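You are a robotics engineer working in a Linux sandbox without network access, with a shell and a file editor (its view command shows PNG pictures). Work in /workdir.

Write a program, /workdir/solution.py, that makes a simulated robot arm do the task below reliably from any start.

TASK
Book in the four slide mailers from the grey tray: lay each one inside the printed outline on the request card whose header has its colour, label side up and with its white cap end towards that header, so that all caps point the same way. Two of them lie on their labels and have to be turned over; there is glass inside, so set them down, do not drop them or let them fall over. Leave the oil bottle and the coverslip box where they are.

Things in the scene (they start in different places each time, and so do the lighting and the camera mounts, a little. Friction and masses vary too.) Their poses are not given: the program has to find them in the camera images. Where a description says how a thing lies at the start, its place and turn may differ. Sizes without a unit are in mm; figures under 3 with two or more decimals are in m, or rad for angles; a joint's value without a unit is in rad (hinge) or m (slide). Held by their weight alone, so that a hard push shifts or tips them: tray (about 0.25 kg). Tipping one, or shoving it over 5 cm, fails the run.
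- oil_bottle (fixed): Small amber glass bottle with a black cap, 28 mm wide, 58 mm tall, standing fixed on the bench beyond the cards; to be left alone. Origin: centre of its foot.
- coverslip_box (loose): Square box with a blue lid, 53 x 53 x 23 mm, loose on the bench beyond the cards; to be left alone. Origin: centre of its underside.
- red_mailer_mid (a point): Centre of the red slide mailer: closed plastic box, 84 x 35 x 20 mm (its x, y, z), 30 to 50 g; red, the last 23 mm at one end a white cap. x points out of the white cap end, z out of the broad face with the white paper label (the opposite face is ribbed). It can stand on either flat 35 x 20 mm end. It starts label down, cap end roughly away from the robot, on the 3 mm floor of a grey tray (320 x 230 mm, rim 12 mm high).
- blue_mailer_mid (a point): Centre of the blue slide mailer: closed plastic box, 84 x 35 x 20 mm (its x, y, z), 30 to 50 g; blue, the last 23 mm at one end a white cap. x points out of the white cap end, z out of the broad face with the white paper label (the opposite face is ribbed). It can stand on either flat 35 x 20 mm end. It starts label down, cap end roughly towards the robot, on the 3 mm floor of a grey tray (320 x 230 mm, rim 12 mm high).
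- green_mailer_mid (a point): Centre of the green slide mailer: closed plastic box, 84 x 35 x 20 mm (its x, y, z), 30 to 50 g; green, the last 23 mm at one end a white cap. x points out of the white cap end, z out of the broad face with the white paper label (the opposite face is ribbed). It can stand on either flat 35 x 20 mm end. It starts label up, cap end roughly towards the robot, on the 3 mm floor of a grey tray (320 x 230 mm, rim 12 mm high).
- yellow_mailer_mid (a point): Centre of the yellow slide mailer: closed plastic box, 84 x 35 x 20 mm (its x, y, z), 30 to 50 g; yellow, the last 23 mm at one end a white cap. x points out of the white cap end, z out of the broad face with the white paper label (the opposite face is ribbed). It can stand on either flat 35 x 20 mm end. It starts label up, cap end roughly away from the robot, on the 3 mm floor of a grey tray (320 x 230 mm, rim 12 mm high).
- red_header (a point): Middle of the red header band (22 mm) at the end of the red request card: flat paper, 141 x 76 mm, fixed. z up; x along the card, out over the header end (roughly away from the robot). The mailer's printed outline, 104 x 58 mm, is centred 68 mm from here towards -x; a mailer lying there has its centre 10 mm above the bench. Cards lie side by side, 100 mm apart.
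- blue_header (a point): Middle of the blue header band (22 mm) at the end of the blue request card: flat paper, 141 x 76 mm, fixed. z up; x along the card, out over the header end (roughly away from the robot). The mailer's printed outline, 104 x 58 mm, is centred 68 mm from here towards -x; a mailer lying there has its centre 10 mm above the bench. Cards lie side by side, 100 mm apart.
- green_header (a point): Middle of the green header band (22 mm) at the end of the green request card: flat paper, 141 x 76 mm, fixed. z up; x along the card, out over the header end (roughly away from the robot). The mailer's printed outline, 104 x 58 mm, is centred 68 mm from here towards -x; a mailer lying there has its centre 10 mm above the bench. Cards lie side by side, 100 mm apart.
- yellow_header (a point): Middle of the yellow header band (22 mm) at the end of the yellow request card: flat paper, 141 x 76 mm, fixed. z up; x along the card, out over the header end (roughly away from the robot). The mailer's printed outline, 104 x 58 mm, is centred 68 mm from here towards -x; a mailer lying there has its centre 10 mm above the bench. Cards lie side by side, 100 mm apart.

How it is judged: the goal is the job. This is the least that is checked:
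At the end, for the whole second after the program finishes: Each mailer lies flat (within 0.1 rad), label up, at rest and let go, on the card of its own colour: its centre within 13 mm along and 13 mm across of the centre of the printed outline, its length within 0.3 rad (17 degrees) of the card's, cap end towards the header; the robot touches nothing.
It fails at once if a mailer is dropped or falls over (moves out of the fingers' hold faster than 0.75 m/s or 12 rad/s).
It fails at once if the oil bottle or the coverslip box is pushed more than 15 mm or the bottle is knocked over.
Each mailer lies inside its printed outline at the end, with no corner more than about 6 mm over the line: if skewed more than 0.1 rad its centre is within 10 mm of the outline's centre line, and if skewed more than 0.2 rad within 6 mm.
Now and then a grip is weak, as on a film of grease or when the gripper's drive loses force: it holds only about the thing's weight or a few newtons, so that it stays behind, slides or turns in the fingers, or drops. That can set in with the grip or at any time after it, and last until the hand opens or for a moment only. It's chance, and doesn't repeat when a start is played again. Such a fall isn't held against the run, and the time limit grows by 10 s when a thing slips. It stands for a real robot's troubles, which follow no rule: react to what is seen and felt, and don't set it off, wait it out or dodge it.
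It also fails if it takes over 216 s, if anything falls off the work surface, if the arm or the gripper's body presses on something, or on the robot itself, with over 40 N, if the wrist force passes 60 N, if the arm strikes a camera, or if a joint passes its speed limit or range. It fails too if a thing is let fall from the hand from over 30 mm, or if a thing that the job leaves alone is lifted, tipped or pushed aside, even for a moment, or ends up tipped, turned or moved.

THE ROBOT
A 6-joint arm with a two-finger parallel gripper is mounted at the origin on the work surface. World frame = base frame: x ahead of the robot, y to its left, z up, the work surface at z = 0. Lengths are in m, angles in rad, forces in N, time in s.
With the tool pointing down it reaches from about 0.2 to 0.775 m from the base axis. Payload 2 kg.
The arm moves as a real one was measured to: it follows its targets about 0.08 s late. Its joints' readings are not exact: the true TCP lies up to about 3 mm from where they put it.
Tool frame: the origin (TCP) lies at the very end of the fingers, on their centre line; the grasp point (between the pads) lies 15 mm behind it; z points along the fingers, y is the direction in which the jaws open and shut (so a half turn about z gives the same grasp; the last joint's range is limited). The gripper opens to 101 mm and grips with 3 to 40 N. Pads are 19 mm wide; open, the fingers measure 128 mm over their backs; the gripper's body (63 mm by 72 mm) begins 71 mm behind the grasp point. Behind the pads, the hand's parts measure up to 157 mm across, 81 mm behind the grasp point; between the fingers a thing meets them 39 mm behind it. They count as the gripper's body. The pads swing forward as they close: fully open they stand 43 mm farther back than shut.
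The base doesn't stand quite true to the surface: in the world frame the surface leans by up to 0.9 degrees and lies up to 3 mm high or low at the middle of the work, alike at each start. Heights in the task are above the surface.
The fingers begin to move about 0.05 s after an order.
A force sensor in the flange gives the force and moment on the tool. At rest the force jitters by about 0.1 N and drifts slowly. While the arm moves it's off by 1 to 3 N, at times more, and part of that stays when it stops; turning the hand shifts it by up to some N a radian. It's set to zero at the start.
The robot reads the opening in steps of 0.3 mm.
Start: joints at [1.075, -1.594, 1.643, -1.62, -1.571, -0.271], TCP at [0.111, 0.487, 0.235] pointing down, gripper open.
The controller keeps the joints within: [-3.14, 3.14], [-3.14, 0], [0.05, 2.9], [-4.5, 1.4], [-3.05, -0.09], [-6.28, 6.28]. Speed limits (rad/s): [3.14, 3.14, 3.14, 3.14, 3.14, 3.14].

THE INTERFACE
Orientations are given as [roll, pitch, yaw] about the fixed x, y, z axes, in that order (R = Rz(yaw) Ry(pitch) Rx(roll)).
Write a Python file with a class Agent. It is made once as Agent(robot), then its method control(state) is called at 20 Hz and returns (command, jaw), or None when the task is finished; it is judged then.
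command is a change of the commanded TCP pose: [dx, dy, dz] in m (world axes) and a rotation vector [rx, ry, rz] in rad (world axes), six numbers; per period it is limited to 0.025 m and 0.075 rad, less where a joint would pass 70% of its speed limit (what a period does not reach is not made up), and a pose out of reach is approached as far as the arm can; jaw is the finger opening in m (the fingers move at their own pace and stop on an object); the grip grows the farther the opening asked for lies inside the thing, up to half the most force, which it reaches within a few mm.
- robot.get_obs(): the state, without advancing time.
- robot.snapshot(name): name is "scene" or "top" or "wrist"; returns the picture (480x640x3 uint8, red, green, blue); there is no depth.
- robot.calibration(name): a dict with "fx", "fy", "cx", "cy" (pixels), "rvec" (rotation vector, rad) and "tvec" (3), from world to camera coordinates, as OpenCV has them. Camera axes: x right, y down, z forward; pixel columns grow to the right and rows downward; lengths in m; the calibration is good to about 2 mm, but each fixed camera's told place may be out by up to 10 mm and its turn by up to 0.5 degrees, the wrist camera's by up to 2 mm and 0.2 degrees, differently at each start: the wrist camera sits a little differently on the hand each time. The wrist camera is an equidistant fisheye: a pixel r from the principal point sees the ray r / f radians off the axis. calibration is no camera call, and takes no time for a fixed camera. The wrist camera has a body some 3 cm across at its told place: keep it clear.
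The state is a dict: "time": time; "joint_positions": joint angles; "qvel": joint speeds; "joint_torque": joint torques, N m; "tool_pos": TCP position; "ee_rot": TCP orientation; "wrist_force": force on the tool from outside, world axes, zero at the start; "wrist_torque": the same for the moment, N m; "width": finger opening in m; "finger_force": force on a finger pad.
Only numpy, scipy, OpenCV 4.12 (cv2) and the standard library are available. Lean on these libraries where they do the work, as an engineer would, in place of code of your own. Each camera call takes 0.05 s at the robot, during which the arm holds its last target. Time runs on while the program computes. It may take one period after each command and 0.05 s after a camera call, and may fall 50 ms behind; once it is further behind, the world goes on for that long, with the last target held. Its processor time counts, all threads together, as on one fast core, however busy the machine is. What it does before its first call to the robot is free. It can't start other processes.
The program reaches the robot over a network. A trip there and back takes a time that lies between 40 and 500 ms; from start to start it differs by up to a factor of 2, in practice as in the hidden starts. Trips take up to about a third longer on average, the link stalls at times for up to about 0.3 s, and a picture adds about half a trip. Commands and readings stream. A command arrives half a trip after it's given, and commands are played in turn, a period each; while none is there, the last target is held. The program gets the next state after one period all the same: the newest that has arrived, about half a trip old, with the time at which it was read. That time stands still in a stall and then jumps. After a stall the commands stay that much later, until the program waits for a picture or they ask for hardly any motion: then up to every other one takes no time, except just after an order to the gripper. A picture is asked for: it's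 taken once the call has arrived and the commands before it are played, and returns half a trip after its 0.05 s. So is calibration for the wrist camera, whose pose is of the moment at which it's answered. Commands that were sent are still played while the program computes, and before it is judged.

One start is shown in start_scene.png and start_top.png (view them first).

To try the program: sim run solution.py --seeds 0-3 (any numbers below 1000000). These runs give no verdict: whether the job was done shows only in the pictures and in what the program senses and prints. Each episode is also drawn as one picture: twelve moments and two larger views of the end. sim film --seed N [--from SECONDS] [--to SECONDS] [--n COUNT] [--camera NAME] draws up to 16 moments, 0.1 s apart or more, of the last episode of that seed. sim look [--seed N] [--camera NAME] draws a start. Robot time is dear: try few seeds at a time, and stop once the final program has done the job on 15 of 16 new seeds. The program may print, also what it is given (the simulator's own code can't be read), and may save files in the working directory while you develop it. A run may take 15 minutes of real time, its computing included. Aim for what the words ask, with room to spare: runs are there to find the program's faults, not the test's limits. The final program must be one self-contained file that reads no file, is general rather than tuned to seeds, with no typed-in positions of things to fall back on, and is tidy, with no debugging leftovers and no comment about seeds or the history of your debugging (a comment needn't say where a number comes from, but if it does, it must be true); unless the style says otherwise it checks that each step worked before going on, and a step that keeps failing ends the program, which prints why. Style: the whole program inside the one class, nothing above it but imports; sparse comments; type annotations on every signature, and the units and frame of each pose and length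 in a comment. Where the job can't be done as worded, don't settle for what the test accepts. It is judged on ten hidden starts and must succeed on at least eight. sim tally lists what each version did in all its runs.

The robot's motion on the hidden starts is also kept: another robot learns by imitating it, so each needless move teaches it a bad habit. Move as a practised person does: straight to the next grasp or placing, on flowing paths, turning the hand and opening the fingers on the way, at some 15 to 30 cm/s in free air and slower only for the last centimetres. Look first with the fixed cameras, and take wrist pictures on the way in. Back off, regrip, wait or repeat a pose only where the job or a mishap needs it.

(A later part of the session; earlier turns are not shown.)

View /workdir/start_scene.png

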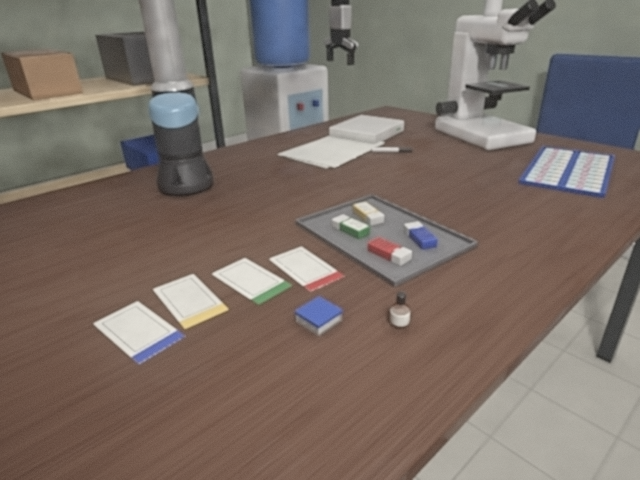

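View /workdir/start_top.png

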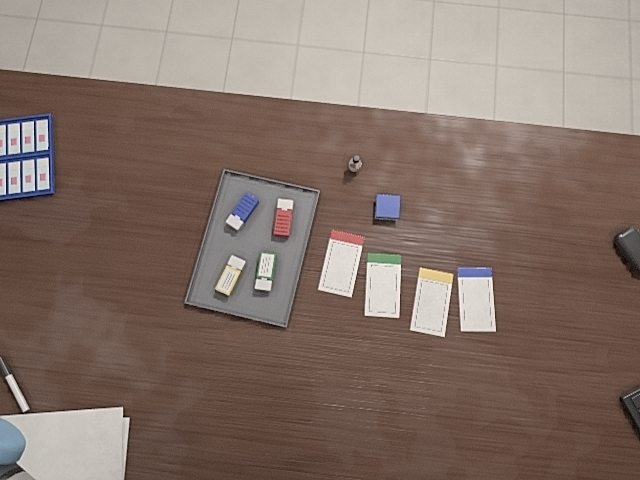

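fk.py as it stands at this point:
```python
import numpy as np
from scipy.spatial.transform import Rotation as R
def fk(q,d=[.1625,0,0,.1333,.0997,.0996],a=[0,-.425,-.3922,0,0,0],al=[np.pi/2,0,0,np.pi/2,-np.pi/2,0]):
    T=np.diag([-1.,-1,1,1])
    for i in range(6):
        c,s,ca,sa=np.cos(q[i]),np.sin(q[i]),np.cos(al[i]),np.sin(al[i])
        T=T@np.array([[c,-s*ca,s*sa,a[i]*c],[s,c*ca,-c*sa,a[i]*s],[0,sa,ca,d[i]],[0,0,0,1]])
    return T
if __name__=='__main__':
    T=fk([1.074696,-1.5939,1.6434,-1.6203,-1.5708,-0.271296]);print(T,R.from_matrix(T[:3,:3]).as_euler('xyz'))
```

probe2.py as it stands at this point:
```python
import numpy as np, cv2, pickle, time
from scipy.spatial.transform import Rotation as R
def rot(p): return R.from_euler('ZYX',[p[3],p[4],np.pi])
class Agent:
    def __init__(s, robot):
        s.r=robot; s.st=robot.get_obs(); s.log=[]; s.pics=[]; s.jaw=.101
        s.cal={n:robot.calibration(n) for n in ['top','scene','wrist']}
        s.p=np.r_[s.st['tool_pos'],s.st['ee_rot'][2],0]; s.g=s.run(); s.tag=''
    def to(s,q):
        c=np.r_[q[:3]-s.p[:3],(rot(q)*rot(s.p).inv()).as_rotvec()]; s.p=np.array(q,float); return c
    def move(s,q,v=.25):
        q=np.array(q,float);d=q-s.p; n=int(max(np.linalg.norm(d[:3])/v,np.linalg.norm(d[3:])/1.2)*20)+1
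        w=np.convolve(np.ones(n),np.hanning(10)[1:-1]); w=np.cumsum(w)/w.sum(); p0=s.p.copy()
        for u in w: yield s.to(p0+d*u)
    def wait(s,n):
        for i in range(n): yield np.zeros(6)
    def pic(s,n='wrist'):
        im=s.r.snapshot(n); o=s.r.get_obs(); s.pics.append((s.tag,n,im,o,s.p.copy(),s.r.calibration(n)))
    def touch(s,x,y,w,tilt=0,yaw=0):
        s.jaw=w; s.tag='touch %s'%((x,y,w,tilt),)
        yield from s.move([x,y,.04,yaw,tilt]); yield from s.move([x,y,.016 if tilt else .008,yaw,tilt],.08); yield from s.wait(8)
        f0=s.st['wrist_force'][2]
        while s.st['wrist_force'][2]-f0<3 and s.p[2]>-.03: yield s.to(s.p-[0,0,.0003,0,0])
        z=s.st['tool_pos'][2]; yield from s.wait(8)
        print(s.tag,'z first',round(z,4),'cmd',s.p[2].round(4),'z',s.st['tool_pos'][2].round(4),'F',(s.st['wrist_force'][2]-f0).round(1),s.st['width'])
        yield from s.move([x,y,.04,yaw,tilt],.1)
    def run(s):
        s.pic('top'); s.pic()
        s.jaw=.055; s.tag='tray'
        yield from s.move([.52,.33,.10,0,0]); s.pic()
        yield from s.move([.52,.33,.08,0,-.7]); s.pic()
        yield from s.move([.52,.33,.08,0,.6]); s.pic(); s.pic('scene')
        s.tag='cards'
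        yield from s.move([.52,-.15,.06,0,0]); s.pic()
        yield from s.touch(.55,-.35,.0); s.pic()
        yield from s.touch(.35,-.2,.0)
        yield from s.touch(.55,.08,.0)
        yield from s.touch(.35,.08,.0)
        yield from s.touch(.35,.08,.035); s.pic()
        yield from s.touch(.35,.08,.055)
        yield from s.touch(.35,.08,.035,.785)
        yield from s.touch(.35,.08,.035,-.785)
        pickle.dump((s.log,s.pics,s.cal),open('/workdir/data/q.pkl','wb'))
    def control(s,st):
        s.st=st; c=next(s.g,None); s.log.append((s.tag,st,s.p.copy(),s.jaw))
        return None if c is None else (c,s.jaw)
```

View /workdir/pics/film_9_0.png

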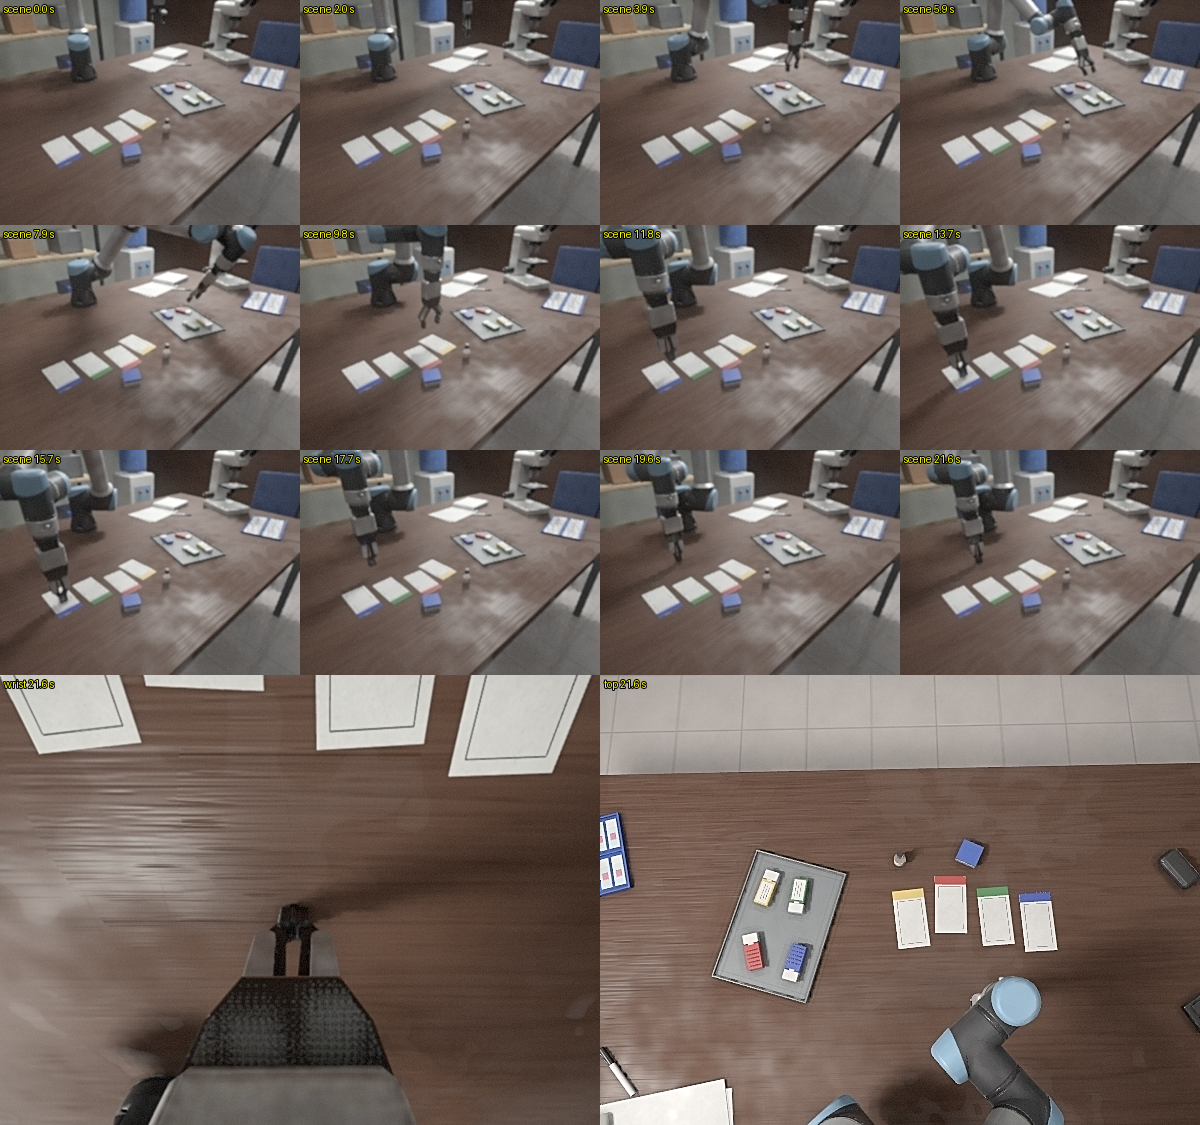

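```bash
cd /workdir; python3 - <<'E'
s=open('probe2.py').read()
a=s.index("    def touch");b=s.index("    def run")
s=s[:a]+'''    def touch(s,x,y,w,tilt=0,yaw=0,z0=.004):
        s.jaw=w; s.tag='touch %s'%((x,y,w,tilt),)
        yield from s.move([x,y,.04,yaw,tilt]); yield from s.move([x,y,z0,yaw,tilt],.08); yield from s.wait(8)
        f0=s.st['wrist_force'][2]
        while s.st['wrist_force'][2]-f0<1.5 and s.p[2]>-.03: yield s.to(s.p-[0,0,.00012,0,0])
        z=s.st['tool_pos'][2]; print(s.tag,'z first',round(z,4),'cmd',s.p[2].round(4),s.st['width'])
        yield s.to(s.p+[0,0,.001,0,0])
        yield from s.move([x,y,.04,yaw,tilt],.1)
        pickle.dump((s.log,s.pics,s.cal),open('/workdir/data/q.pkl','wb'))
'''+s[b:]
s=s.replace("yield from s.touch(.55,-.35,.0); s.pic()","s.jaw=0; yield from s.wait(20); s.pic()").replace(".035,.785)",".035,.785,0,.009)").replace(".035,-.785)",".035,-.785,0,.009)").replace("(.35,.08,.055)","(.35,.08,.055,0,0,0.)")
open('probe2.py','w').write(s)
E
sim run probe2.py --seeds 0
python3 - <<'E'
import pickle,cv2,numpy as np
log,pics,cal=pickle.load(open('/workdir/data/q.pkl','rb'))
for p in pics: print(p[0],p[1],p[3]['tool_pos']-p[4][:3])
im=[p[2][...,::-1] for p in pics[2:]]; im+=[0*im[0]]
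cv2.imwrite('/workdir/m.png',np.vstack([np.hstack(im[i:i+2]) for i in range(0,len(im)-1,2)]))
E
```

View /workdir/m.png

```text
seed 0: stopped at 58.14 s: the arm or the gripper's body pressed on something with over 40 N (58.14 s)
  peaks (forces smoothed over 0.04 s; joint_speed as a share of its limit): {'wrist_N': 52.83, 'joint_speed': 0.63}
  printed:
    touch (0.35, -0.2, 0.0, 0) z first -0.003 cmd -0.0038 0.0
    touch (0.55, 0.08, 0.0, 0) z first -0.002 cmd -0.0032 0.0
    touch (0.35, 0.08, 0.0, 0) z first -0.0039 cmd -0.0051 0.0
    touch (0.35, 0.08, 0.035, 0) z first -0.0078 cmd -0.0088 0.034932000000000005
    touch (0.35, 0.08, 0.055, 0) z first -0.0132 cmd -0.014 0.055096000000000006
    touch (0.35, 0.08, 0.035, 0.785) z first 0.0007 cmd -0.0001 0.034932000000000005
seed 0 drawn, picture: /workdir/pics/film_10_0.png
1 run
 top [-5.84898557e-06  1.33731416e-06  0.00000000e+00]
 wrist [0. 0. 0.]
tray wrist [ 3.83825250e-06 -6.57573906e-05 -9.67513622e-05]
tray wrist [-1.67074146e-04  5.18488548e-05 -2.47921207e-04]
tray wrist [ 7.79835898e-05 -6.66485927e-05 -2.94849646e-04]
tray scene [-1.89797311e-06  2.17449229e-06 -1.14487152e-06]
cards wrist [-5.83324153e-05 -7.01410058e-05 -1.34725825e-05]
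cards wrist [ 9.26624627e-07 -1.47365779e-06  1.63975275e-06]
touch (0.35, 0.08, 0.035, 0) wrist [ 5.11415047e-05 -4.42840541e-06  2.39172902e-05]
```

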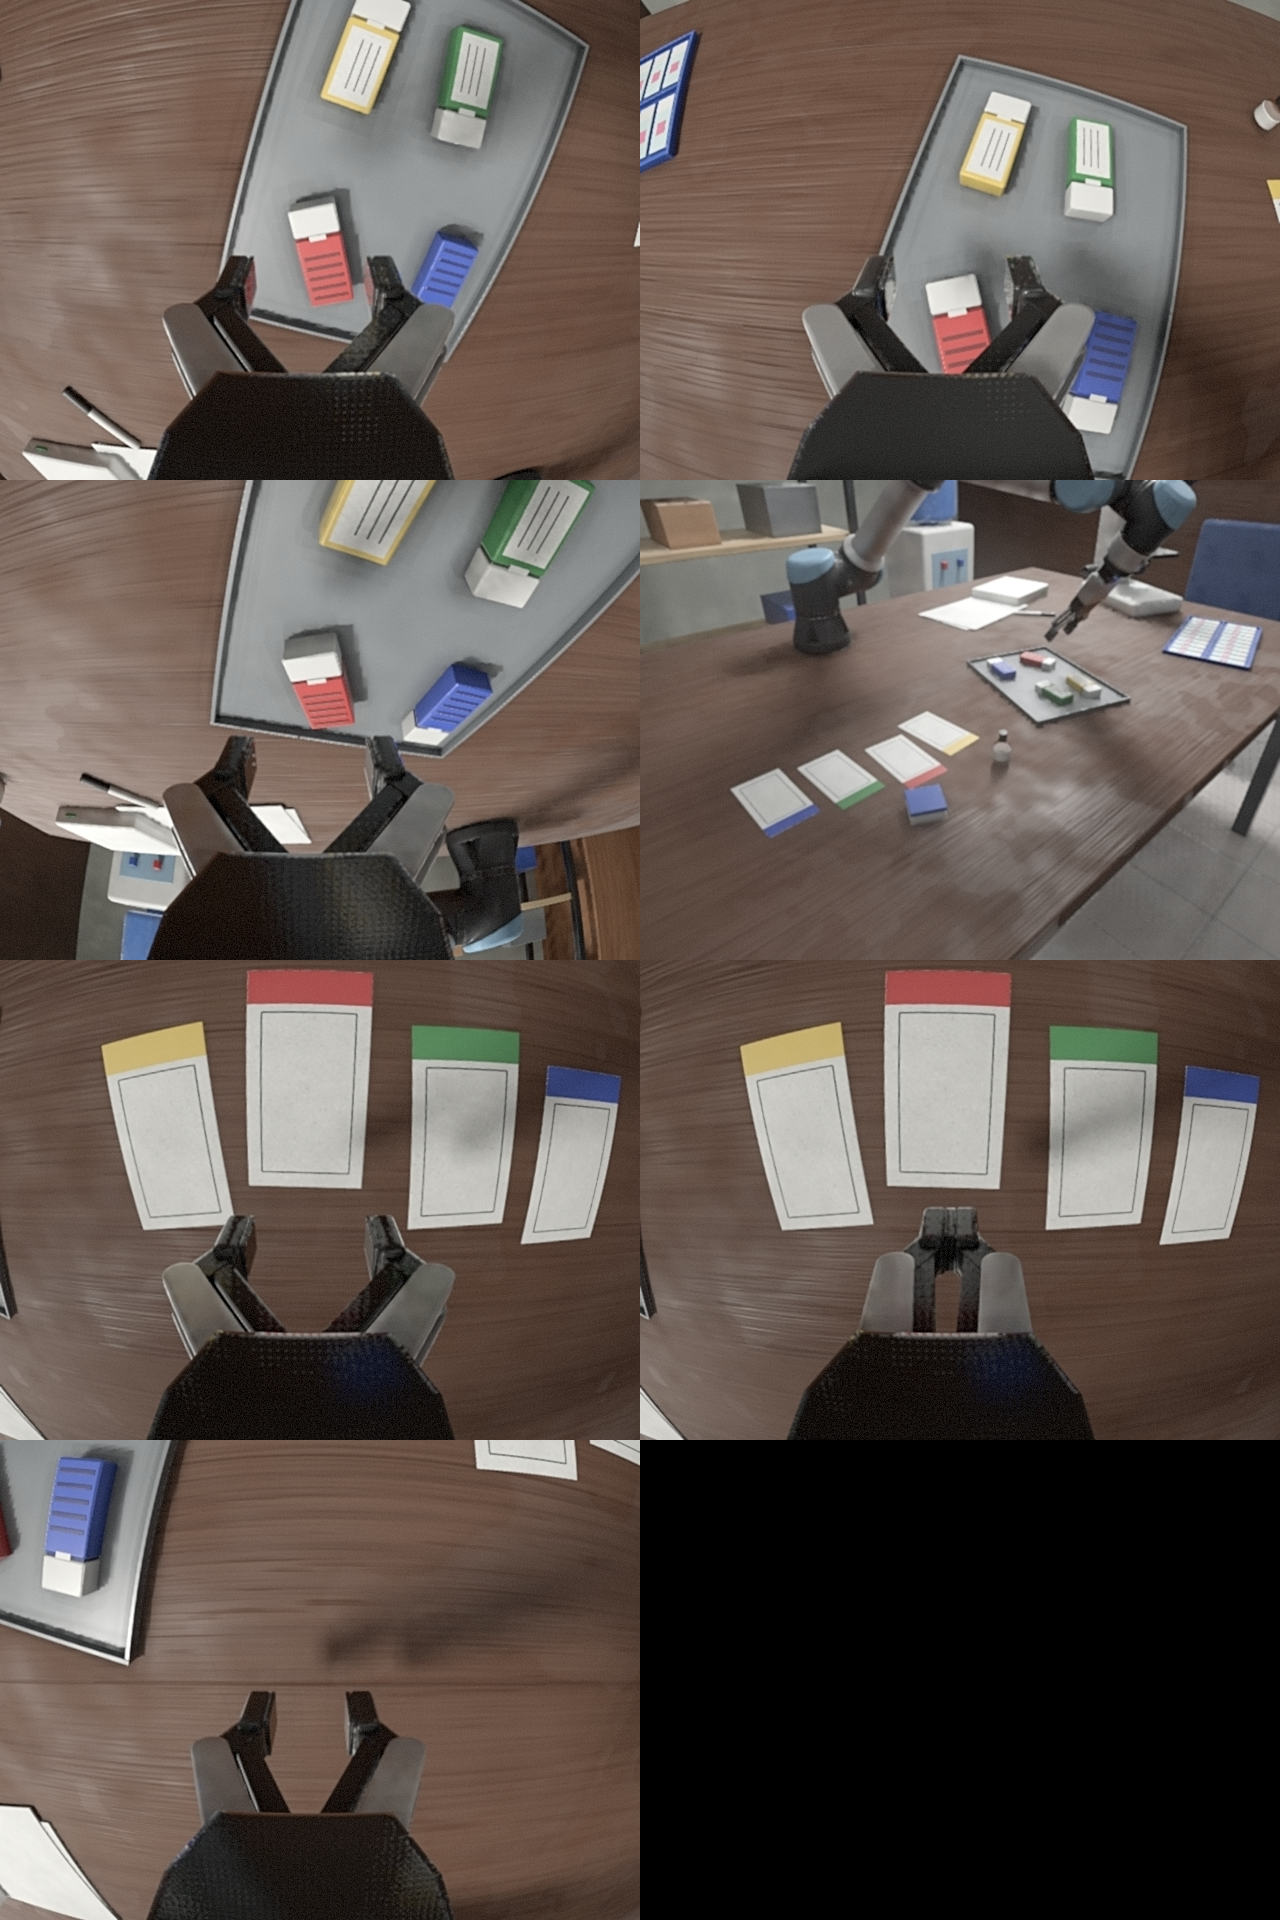

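```bash
cd /workdir; sim film --seed 0 --from 55 --to 58.2 --n 4 --camera scene; python3 - <<'E'
import pickle,cv2,numpy as np
np.set_printoptions(precision=4,suppress=True,linewidth=150)
log,pics,cal=pickle.load(open('/workdir/data/q.pkl','rb'))
for l in log[:130:2]: print(round(l[1]['time'],2),l[2],l[1]['tool_pos'],l[1]['wrist_force'].round(1),round(l[1]['width'],4))
for l in [l for l in log if l[0]=='touch (0.55, 0.08, 0.0, 0)'][35::2]: print(round(l[1]['time'],2),l[2][2].round(4),l[1]['tool_pos'][2].round(4),l[1]['wrist_force'].round(1))
from scipy.spatial.transform import Rotation as R
import fk
for p in pics:
    o=p[3];c=p[5];Rm=R.from_rotvec(c['rvec']).as_matrix();Rt=R.from_euler('xyz',o['ee_rot']).as_matrix();T=fk.fk(o['joint_positions'])
    print(Rt.T@(-Rm.T@c['tvec']-o['tool_pos']),Rt.T@(o['tool_pos']-T[:3,3]),o['joint_positions'])
cv2.imwrite('m.png',np.hstack([cv2.resize(pics[2][2][0:320,260:540,::-1],None,fx=3,fy=3,interpolation=cv2.INTER_CUBIC),cv2.resize(pics[4][2][0:320,260:600,::-1],None,fx=3,fy=3,interpolation=cv2.INTER_CUBIC)]))
E
```

View /workdir/m.png

View /workdir/pics/film_10_0.png

```text
picture: /workdir/pics/part_0_0.png
0.11 [0.1117 0.4873 0.2349 1.3451 0.    ] [0.1114 0.4874 0.235 ] [-0.1  0.2 -0. ] 0.1008
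1.16 [0.1162 0.4856 0.2334 1.3304 0.    ] [0.1114 0.4874 0.235 ] [-0.  -0.2 -0.1] 0.1008
1.26 [0.1296 0.4804 0.229  1.2862 0.    ] [0.1114 0.4874 0.235 ] [ 0.1 -0.  -0. ] 0.1008
1.33 [0.1501 0.4725 0.2222 1.2187 0.    ] [0.1116 0.4874 0.235 ] [-0.7  0.2  0.1] 0.0985
1.43 [0.1722 0.464  0.2149 1.1459 0.    ] [0.114  0.4865 0.2342] [-1.1  0.8 -0.5] 0.0917
1.54 [0.1943 0.4555 0.2076 1.0732 0.    ] [0.1261 0.4819 0.2302] [-1.6  1.2  0. ] 0.0787
1.62 [0.2163 0.447  0.2003 1.0004 0.    ] [0.1397 0.4767 0.2257] [-0.6  0.9  0.8] 0.0682
1.73 [0.2384 0.4385 0.193  0.9277 0.    ] [0.1648 0.467  0.2174] [ 1.5  0.8 -0.2] 0.0551
1.82 [0.2605 0.43   0.1857 0.8549 0.    ] [0.1832 0.4599 0.2113] [ 0.7  0.2 -1. ] 0.0551
1.94 [0.2826 0.4215 0.1784 0.7821 0.    ] [0.2108 0.4493 0.2022] [ 2.6 -0.4 -0.4] 0.0551
2.06 [0.3047 0.413  0.1711 0.7094 0.    ] [0.2288 0.4422 0.1962] [-0.2  0.1  0.5] 0.0551
2.15 [0.3268 0.4045 0.1638 0.6366 0.    ] [0.246  0.4358 0.1907] [ 0.9  0.2 -0.4] 0.0551
2.22 [0.3488 0.3959 0.1566 0.5639 0.    ] [0.2605 0.4302 0.1859] [ 0.8 -1.8  0.1] 0.0551
2.35 [0.3709 0.3874 0.1493 0.4911 0.    ] [0.2899 0.4188 0.1761] [ 2.7 -1.5 -0.6] 0.0551
2.43 [0.393  0.3789 0.142  0.4184 0.    ] [0.3083 0.4117 0.17  ] [ 3.1 -1.2 -0.9] 0.0551
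2.56 [0.4151 0.3704 0.1347 0.3456 0.    ] [0.3359 0.4011 0.1609] [ 3.1 -1.9  0.5] 0.0551
2.62 [0.4372 0.3619 0.1274 0.2728 0.    ] [0.3488 0.3961 0.1566] [ 3.2 -2.2 -0.3] 0.0551
2.73 [0.4593 0.3534 0.1201 0.2001 0.    ] [0.3746 0.3862 0.1481] [ 4.4 -1.9 -1.6] 0.0551
2.83 [0.4814 0.3449 0.1128 0.1273 0.    ] [0.3967 0.3776 0.1408] [ 4.2 -2.1 -0.3] 0.0551
2.94 [0.5018 0.337  0.106  0.0598 0.    ] [0.4206 0.3684 0.1329] [ 5.  -2.8 -0.1] 0.0551
3.04 [0.5153 0.3318 0.1016 0.0156 0.    ] [0.4427 0.3599 0.1256] [ 3.9 -3.6  1.1] 0.0551
3.1 [0.5197 0.3301 0.1001 0.0009 0.    ] [0.4556 0.3549 0.1213] [ 5.1 -3.   0.5] 0.0551
3.23 [ 0.52    0.33    0.1    -0.     -0.0015] [0.483  0.3443 0.1123] [ 4.5 -6.   0.6] 0.0551
3.89 [ 0.52    0.33    0.0993 -0.     -0.025 ] [0.52 0.33 0.1 ] [ 4.2 -5.2 -0.5] 0.0551
4.01 [ 0.52    0.33    0.0973 -0.     -0.0959] [0.52 0.33 0.1 ] [ 4.4 -5.1 -0.5] 0.0551
4.12 [ 0.52    0.33    0.0942 -0.     -0.2042] [0.52 0.33 0.1 ] [ 4.4 -5.5 -0.4] 0.0551
4.22 [ 0.52    0.33    0.0908 -0.     -0.3208] [0.5203 0.33   0.0997] [ 5.4 -5.7  0.3] 0.0551
4.3 [ 0.52    0.33    0.0875 -0.     -0.4375] [0.5206 0.3299 0.0987] [ 6.  -5.6  0.4] 0.0551
4.4 [ 0.52    0.33    0.0842 -0.     -0.5527] [0.5209 0.33   0.0963] [ 4.6 -5.2  1.2] 0.0551
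4.52 [ 0.52    0.33    0.0815 -0.     -0.6459] [0.5207 0.3301 0.0926] [ 4.9 -5.4  1.5] 0.0551
4.58 [ 0.52    0.33    0.0802 -0.     -0.6916] [0.5206 0.3302 0.0906] [ 4.7 -5.2  1.6] 0.0551
4.72 [ 0.52  0.33  0.08 -0.   -0.7 ] [0.5206 0.3303 0.0856] [ 4.3 -5.4  3. ] 0.0551
5.43 [ 0.52    0.33    0.08   -0.     -0.6915] [0.52 0.33 0.08] [ 3.6 -5.5  4.1] 0.0551
5.54 [ 0.52    0.33    0.08   -0.     -0.6451] [0.52 0.33 0.08] [ 3.7 -5.9  4. ] 0.0551
5.63 [ 0.52    0.33    0.08   -0.     -0.5507] [0.52 0.33 0.08] [ 3.4 -5.7  4.2] 0.0551
5.74 [ 0.52    0.33    0.08   -0.     -0.4341] [0.5198 0.33   0.0797] [ 3.7 -5.8  4.2] 0.0551
5.83 [ 0.52    0.33    0.08   -0.     -0.3159] [0.5196 0.3301 0.0791] [ 3.3 -5.6  2.9] 0.0551
5.89 [ 0.52    0.33    0.08   -0.     -0.1977] [0.5197 0.3302 0.079 ] [ 3.3 -6.4  3.6] 0.0551
6.03 [ 0.52    0.33    0.08   -0.     -0.0795] [0.5203 0.3304 0.0794] [ 3.7 -5.   3.5] 0.0551
6.14 [ 0.52    0.33    0.08   -0.      0.0386] [0.5205 0.3303 0.0798] [ 3.9 -5.2  2.5] 0.0551
6.22 [ 0.52    0.33    0.08   -0.      0.1568] [0.5205 0.3302 0.0799] [ 3.5 -6.6  1.5] 0.0551
6.32 [ 0.52   0.33   0.08  -0.     0.275] [0.5204 0.3302 0.0799] [ 3.6 -6.1  1.5] 0.0551
6.42 [ 0.52    0.33    0.08   -0.      0.3932] [0.5206 0.33   0.08  ] [ 2.8 -5.2 -0.3] 0.0551
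6.49 [ 0.52    0.33    0.08   -0.      0.5029] [0.5202 0.3301 0.0799] [ 3.3 -5.5 -0.9] 0.0551
6.62 [ 0.52    0.33    0.08   -0.      0.5747] [0.5203 0.3301 0.08  ] [ 3.7 -5.4 -0.9] 0.0551
6.73 [ 0.52    0.33    0.08   -0.      0.5985] [0.5204 0.3301 0.0801] [ 5.4 -5.7 -2. ] 0.0551
6.83 [ 0.52    0.3297  0.08   -0.      0.5996] [0.5203 0.33   0.08  ] [ 4.  -5.7 -2.3] 0.0551
7.86 [ 0.52    0.3247  0.0798 -0.      0.5934] [0.52 0.33 0.08] [ 3.3 -5.5 -3.5] 0.0551
7.94 [ 0.52    0.3098  0.0792 -0.      0.5747] [0.52 0.33 0.08] [ 3.4 -5.2 -3.4] 0.0551
8.06 [ 0.52    0.2869  0.0782 -0.      0.5462] [0.52   0.3296 0.08  ] [ 3.7 -4.8 -3.7] 0.0551
8.16 [ 0.52    0.2623  0.0772 -0.      0.5154] [0.52   0.3254 0.0796] [ 3.2 -4.3 -3.6] 0.0551
8.27 [ 0.52    0.2377  0.0762 -0.      0.4846] [0.5201 0.3108 0.0789] [ 3.9 -4.  -3.6] 0.0551
8.37 [ 0.52    0.2131  0.0751 -0.      0.4538] [0.5201 0.2889 0.0781] [ 3.1 -6.2 -3.5] 0.0551
8.44 [ 0.52    0.1885  0.0741 -0.      0.4231] [0.5201 0.2752 0.0779] [ 3.1 -4.  -3.2] 0.0551
8.52 [ 0.52    0.1638  0.0731 -0.      0.3923] [0.5202 0.2599 0.0771] [ 2.9 -4.2 -3. ] 0.0551
8.67 [ 0.52    0.1392  0.0721 -0.      0.3615] [0.5202 0.2234 0.0756] [ 3.8 -5.9 -3.9] 0.0551
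8.76 [ 0.52    0.1146  0.071  -0.      0.3308] [0.5201 0.2027 0.0748] [ 5.6 -4.1 -2.7] 0.0551
8.87 [ 0.52  0.09  0.07 -0.    0.3 ] [0.5202 0.1782 0.0737] [ 3.3 -4.9 -3.8] 0.0551
8.95 [ 0.52    0.0654  0.069  -0.      0.2692] [0.5201 0.1577 0.0728] [ 2.2 -6.3 -2.9] 0.0551
9.06 [ 0.52    0.0408  0.0679 -0.      0.2385] [0.5202 0.1311 0.0717] [ 3.  -5.7 -1.7] 0.0551
9.16 [ 0.52    0.0162  0.0669 -0.      0.2077] [0.5202 0.1065 0.0707] [ 4.8 -5.  -1.6] 0.0551
9.26 [ 0.52   -0.0085  0.0659 -0.      0.1769] [0.5201 0.0818 0.0697] [ 4.5 -5.2 -1.3] 0.0551
9.3 [ 0.52   -0.0331  0.0649 -0.      0.1462] [0.5202 0.0716 0.0693] [ 4.  -5.5 -2.3] 0.0551
9.42 [ 0.52   -0.0577  0.0638 -0.      0.1154] [0.5201 0.0429 0.0681] [ 4.6 -5.5 -0.8] 0.0551
9.54 [ 0.52   -0.0823  0.0628 -0.      0.0846] [0.5201 0.0121 0.0668] [ 4.7 -5.2 -2.6] 0.0551
20.38 0.0399 0.0401 [ 5.1 -5.8 -0.1]
20.47 0.0385 0.0401 [ 4.8 -5.4  0.1]
20.58 0.0341 0.04 [ 5.8 -4.7  0.2]
20.71 0.0274 0.0399 [ 5.  -5.1 -0.5]
20.8 0.0202 0.0393 [ 4.4 -5.7  0.5]
20.89 0.0131 0.0368 [ 4.6 -6.1  0.2]
21.01 0.0073 0.0303 [ 4.3 -5.1  0.3]
21.09 0.0045 0.0244 [ 5.5 -5.7  0.2]
21.22 0.004 0.0155 [ 5.8 -5.8  0.9]
21.29 0.004 0.0106 [ 4.7 -4.5 -0.3]
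21.38 0.004 0.0063 [ 4.6 -5.3 -0. ]
21.52 0.004 0.0041 [ 4.7 -5.2  0. ]
21.62 0.004 0.004 [ 4.8 -5.  -0.2]
21.71 0.0038 0.004 [ 4.8 -5.  -0.4]
21.79 0.0035 0.004 [ 5.  -4.9 -0.3]
21.88 0.0033 0.004 [ 4.8 -5.2 -0.6]
21.95 0.003 0.004 [ 4.7 -5.1 -0.2]
22.11 0.0028 0.0036 [ 4.9 -5.1 -0.2]
22.15 0.0026 0.0035 [ 4.6 -4.9 -0.3]
22.15 0.0023 0.0035 [ 4.6 -4.9 -0.3]
22.42 0.0021 0.0029 [ 4.8 -5.   0.1]
22.46 0.0018 0.0029 [ 4.9 -4.8 -0.1]
22.61 0.0016 0.0027 [ 4.5 -5.1  0.1]
22.71 0.0014 0.0025 [ 5.2 -5.1 -0. ]
22.79 0.0011 0.0023 [ 5.  -5.1 -0.1]
22.9 0.0009 0.002 [ 4.9 -5.   0.2]
22.99 0.0006 0.0018 [ 4.8 -5.1  0.2]
23.1 0.0004 0.0015 [ 4.8 -5.3  0.3]
23.22 0.0002 0.0012 [ 4.7 -5.2  0.2]
23.31 -0.0001 0.001 [ 4.7 -5.1  0.2]
23.42 -0.0003 0.0008 [ 4.6 -5.2  0.3]
23.52 -0.0006 0.0005 [ 4.6 -4.9  0.4]
23.61 -0.0008 0.0003 [ 4.8 -5.5  0.1]
23.68 -0.001 0.0001 [ 4.4 -5.5  0.7]
23.78 -0.0013 -0.0001 [ 4.9 -5.6  0.5]
23.91 -0.0015 -0.0004 [ 4.9 -5.7  0.2]
24.02 -0.0018 -0.0007 [ 4.5 -5.3 -0.2]
24.06 -0.002 -0.0008 [ 4.8 -5.6 -0.3]
24.06 -0.0022 -0.0008 [ 4.8 -5.6 -0.3]
24.3 -0.0025 -0.0014 [ 5.2 -5.8  0.1]
24.42 -0.0027 -0.0016 [ 5.  -5.8  0.3]
24.48 -0.003 -0.0017 [ 4.9 -5.6 -0.1]
24.58 -0.0032 -0.0019 [ 5.1 -5.5  0.5]
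24.71 -0.0021 -0.002 [ 1.6 -5.4  6.8]
24.82 -0.0002 -0.0021 [-1.2 -5.3 11.7]
24.9 0.0055 -0.0021 [-2.9 -5.3 15.5]
25.02 0.0142 -0.0022 [-5.8 -5.  21. ]
25.1 0.0236 -0.0021 [-3.6 -5.5 15.3]
25.19 0.0323 -0.0019 [ 4.6 -5.3  0.2]
25.27 0.038 -0.0011 [ 4.7 -5.6  0.1]
25.42 0.0399 0.0057 [ 4.9 -4.8 -0.7]
[-0.4363  0.3413 -0.9199] [ 0.0003 -0.0006  0.2334] [ 1.0747 -1.5939  1.6434 -1.6203 -1.5708 -0.2713]
[ 0.0898  0.0065 -0.1715] [ 0.0003 -0.0006  0.2334] [ 1.0747 -1.5939  1.6434 -1.6203 -1.5708 -0.2713]
[ 0.0898  0.0064 -0.1716] [-0.0001 -0.0007  0.2333] [ 0.3461 -1.2537  1.6009 -1.9178 -1.5708  0.346 ]
[ 0.0899  0.0066 -0.1717] [ 0.0003 -0.0007  0.2331] [ 0.5218 -1.3409  2.2153 -3.0749 -1.8974  0.4143]
[ 0.0896  0.0064 -0.1717] [-0.0003 -0.0007  0.2337] [ 0.2636 -0.7924  0.9346 -1.1292 -1.4232  0.2193]
[ 0.2794  0.8226 -0.6541] [-0.0003 -0.0007  0.2337] [ 0.2637 -0.7927  0.9344 -1.1288 -1.4231  0.2192]
[ 0.0898  0.0064 -0.1716] [ 0.0005 -0.0005  0.2333] [-0.5312 -1.3819  1.879  -2.0678 -1.5709 -0.5308]
[ 0.0898  0.0065 -0.1715] [ 0.0005 -0.0005  0.2333] [-0.531  -1.3819  1.879  -2.0679 -1.5708 -0.531 ]
[ 0.0898  0.0065 -0.1715] [ 0.0002 -0.0007  0.2333] [-0.1578 -1.8156  2.3564 -2.1119 -1.5708 -0.1578]
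```

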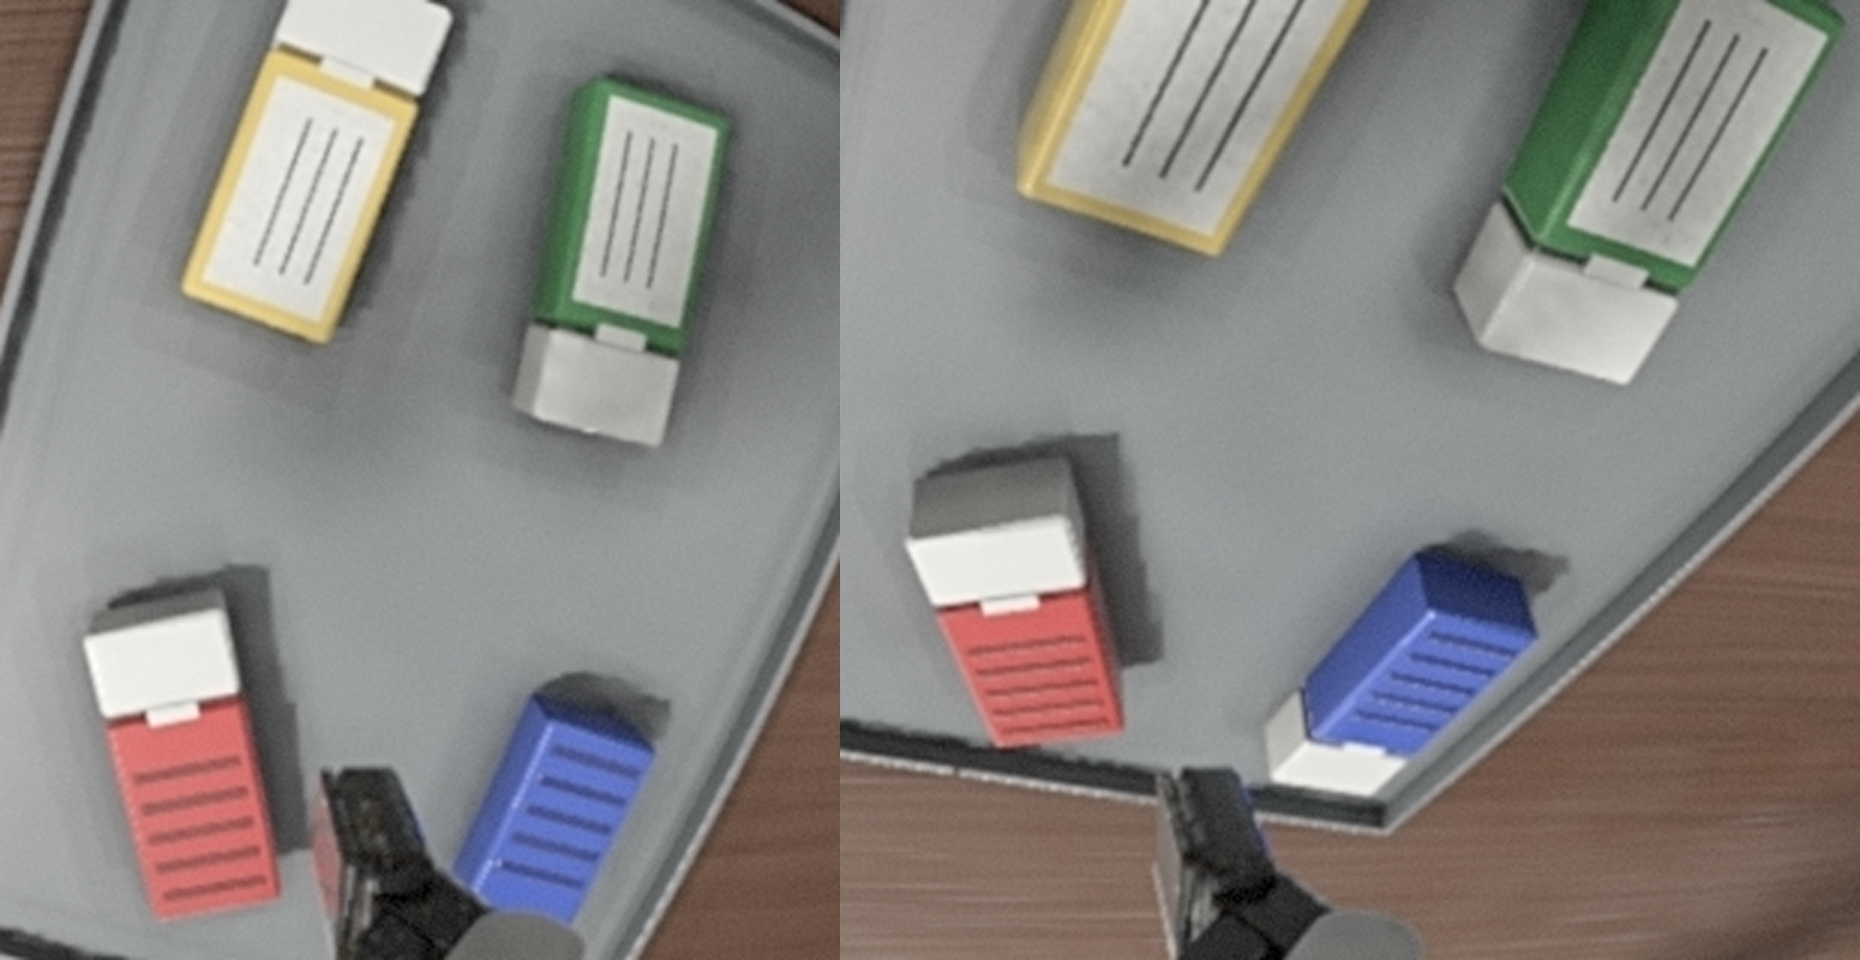

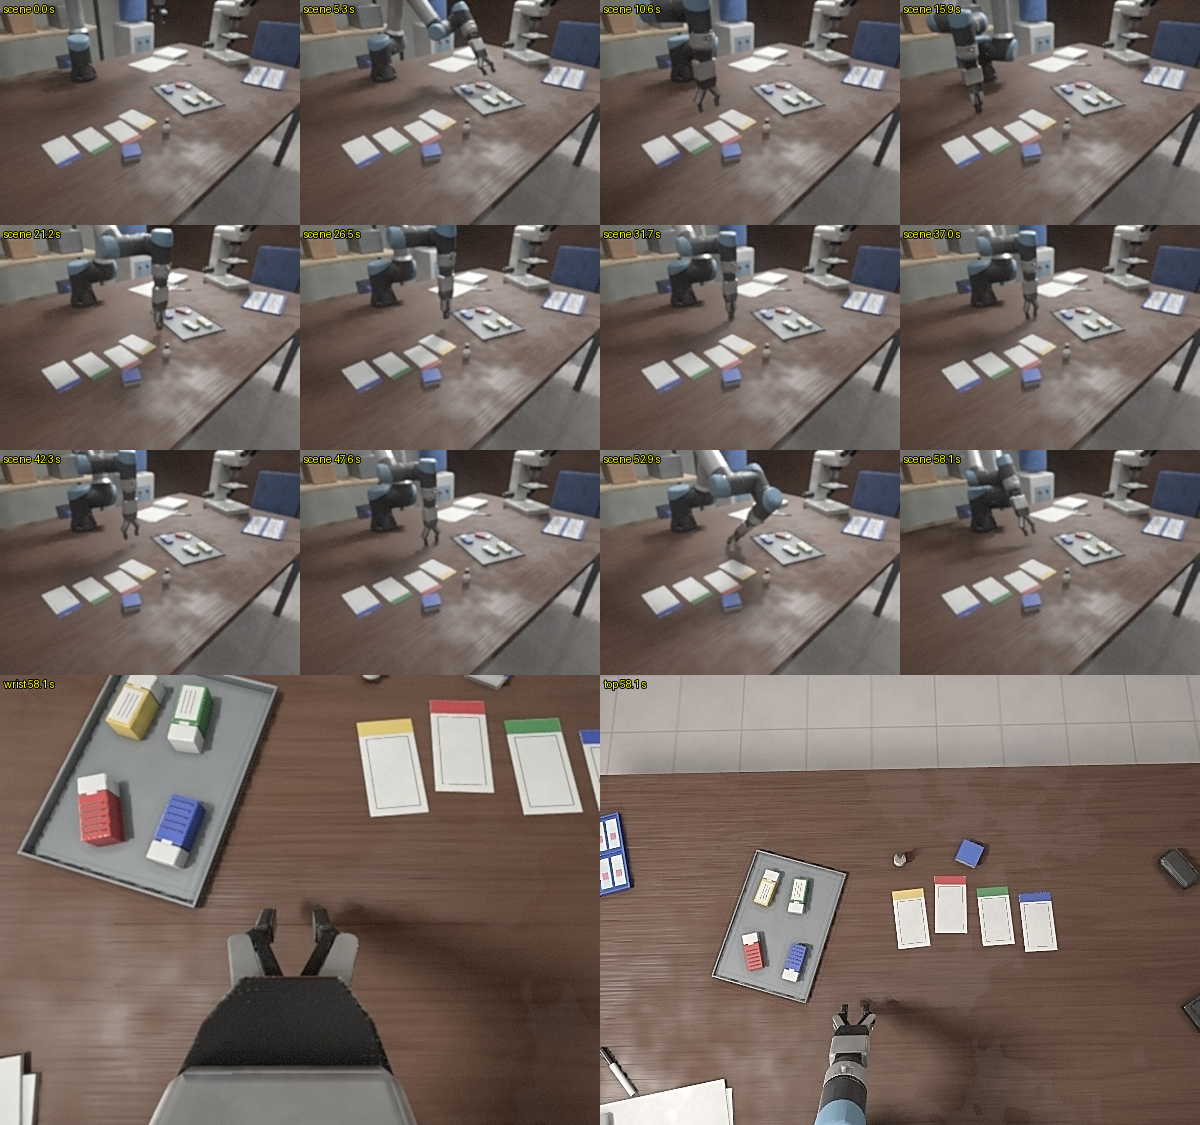

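```bash
cd /workdir; mkdir -p looks; for s in $(seq 10 45); do f=$(sim look --seed $s --camera top | awk '{print $2}'); cp $f looks/t$s.png; done; python3 - <<'E'
import cv2,numpy as np
im=[cv2.putText(cv2.imread(f'/workdir/looks/t{s}.png')[130:380,120:530].copy(),str(s),(5,20),0,.6,(0,255,255),2) for s in range(10,46)]
cv2.imwrite('/workdir/m.png',np.vstack([np.hstack(im[i:i+4]) for i in range(0,36,4)]))
E
```

View /workdir/m.png

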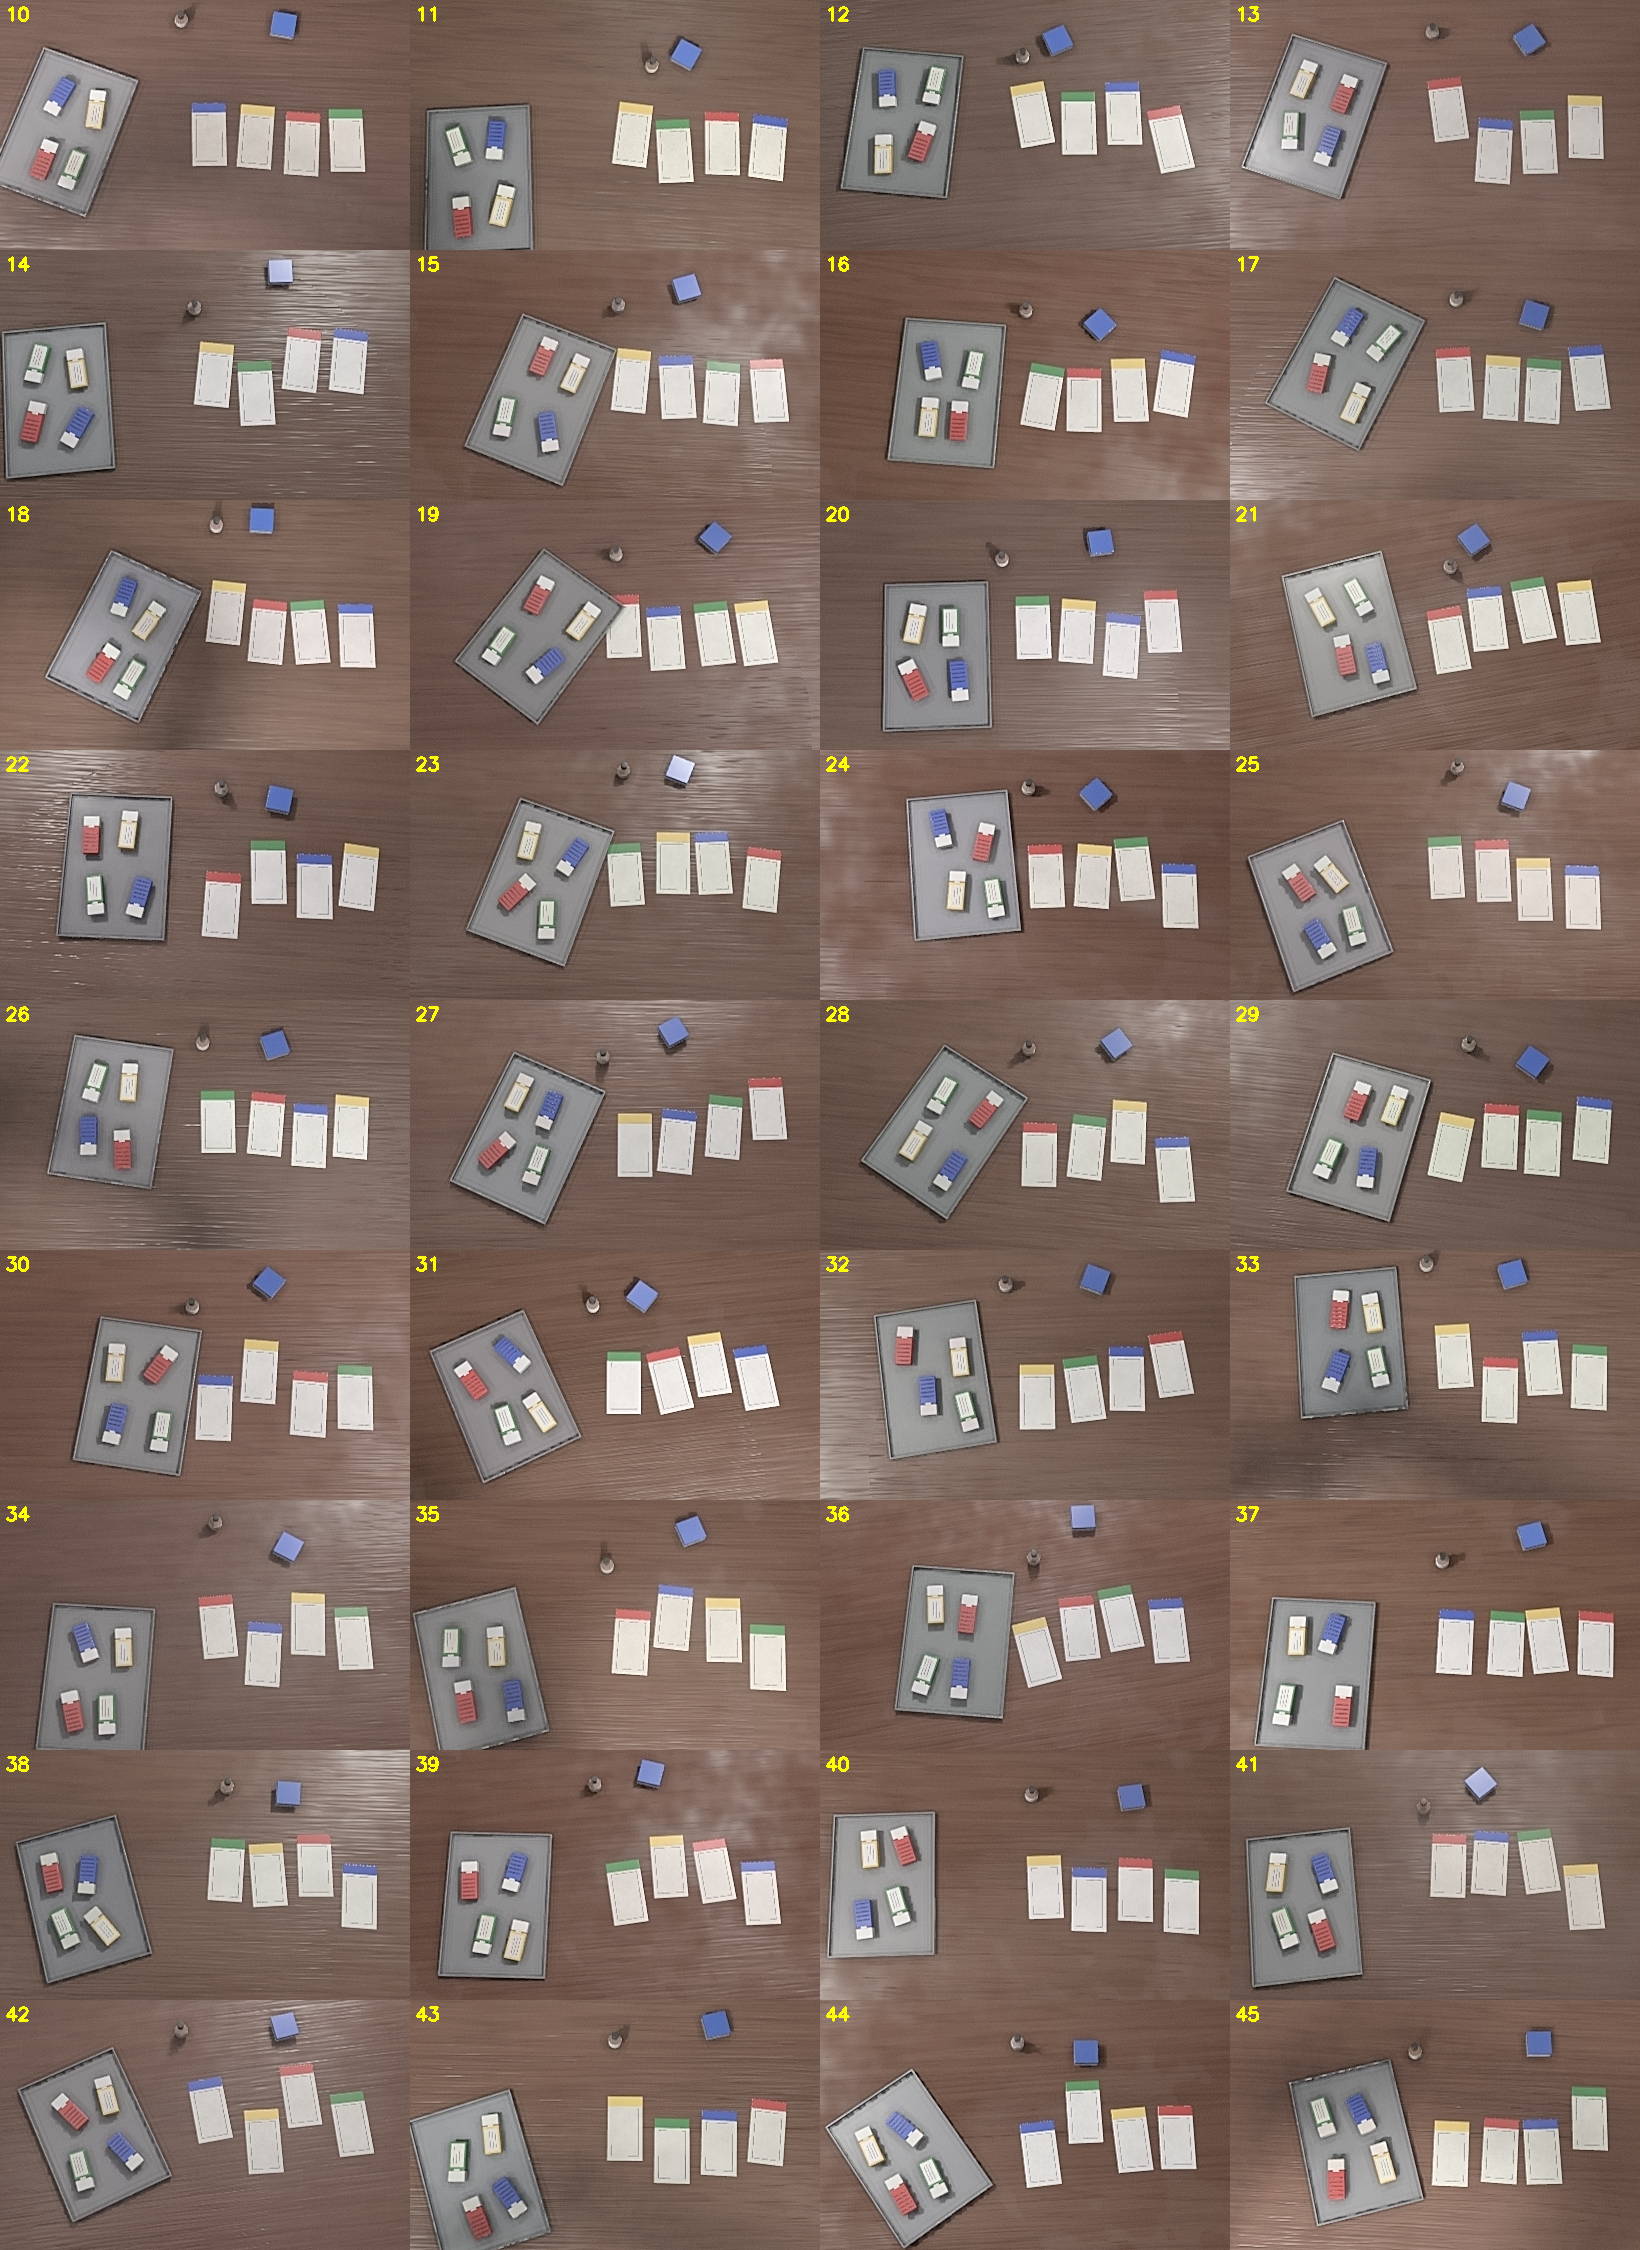

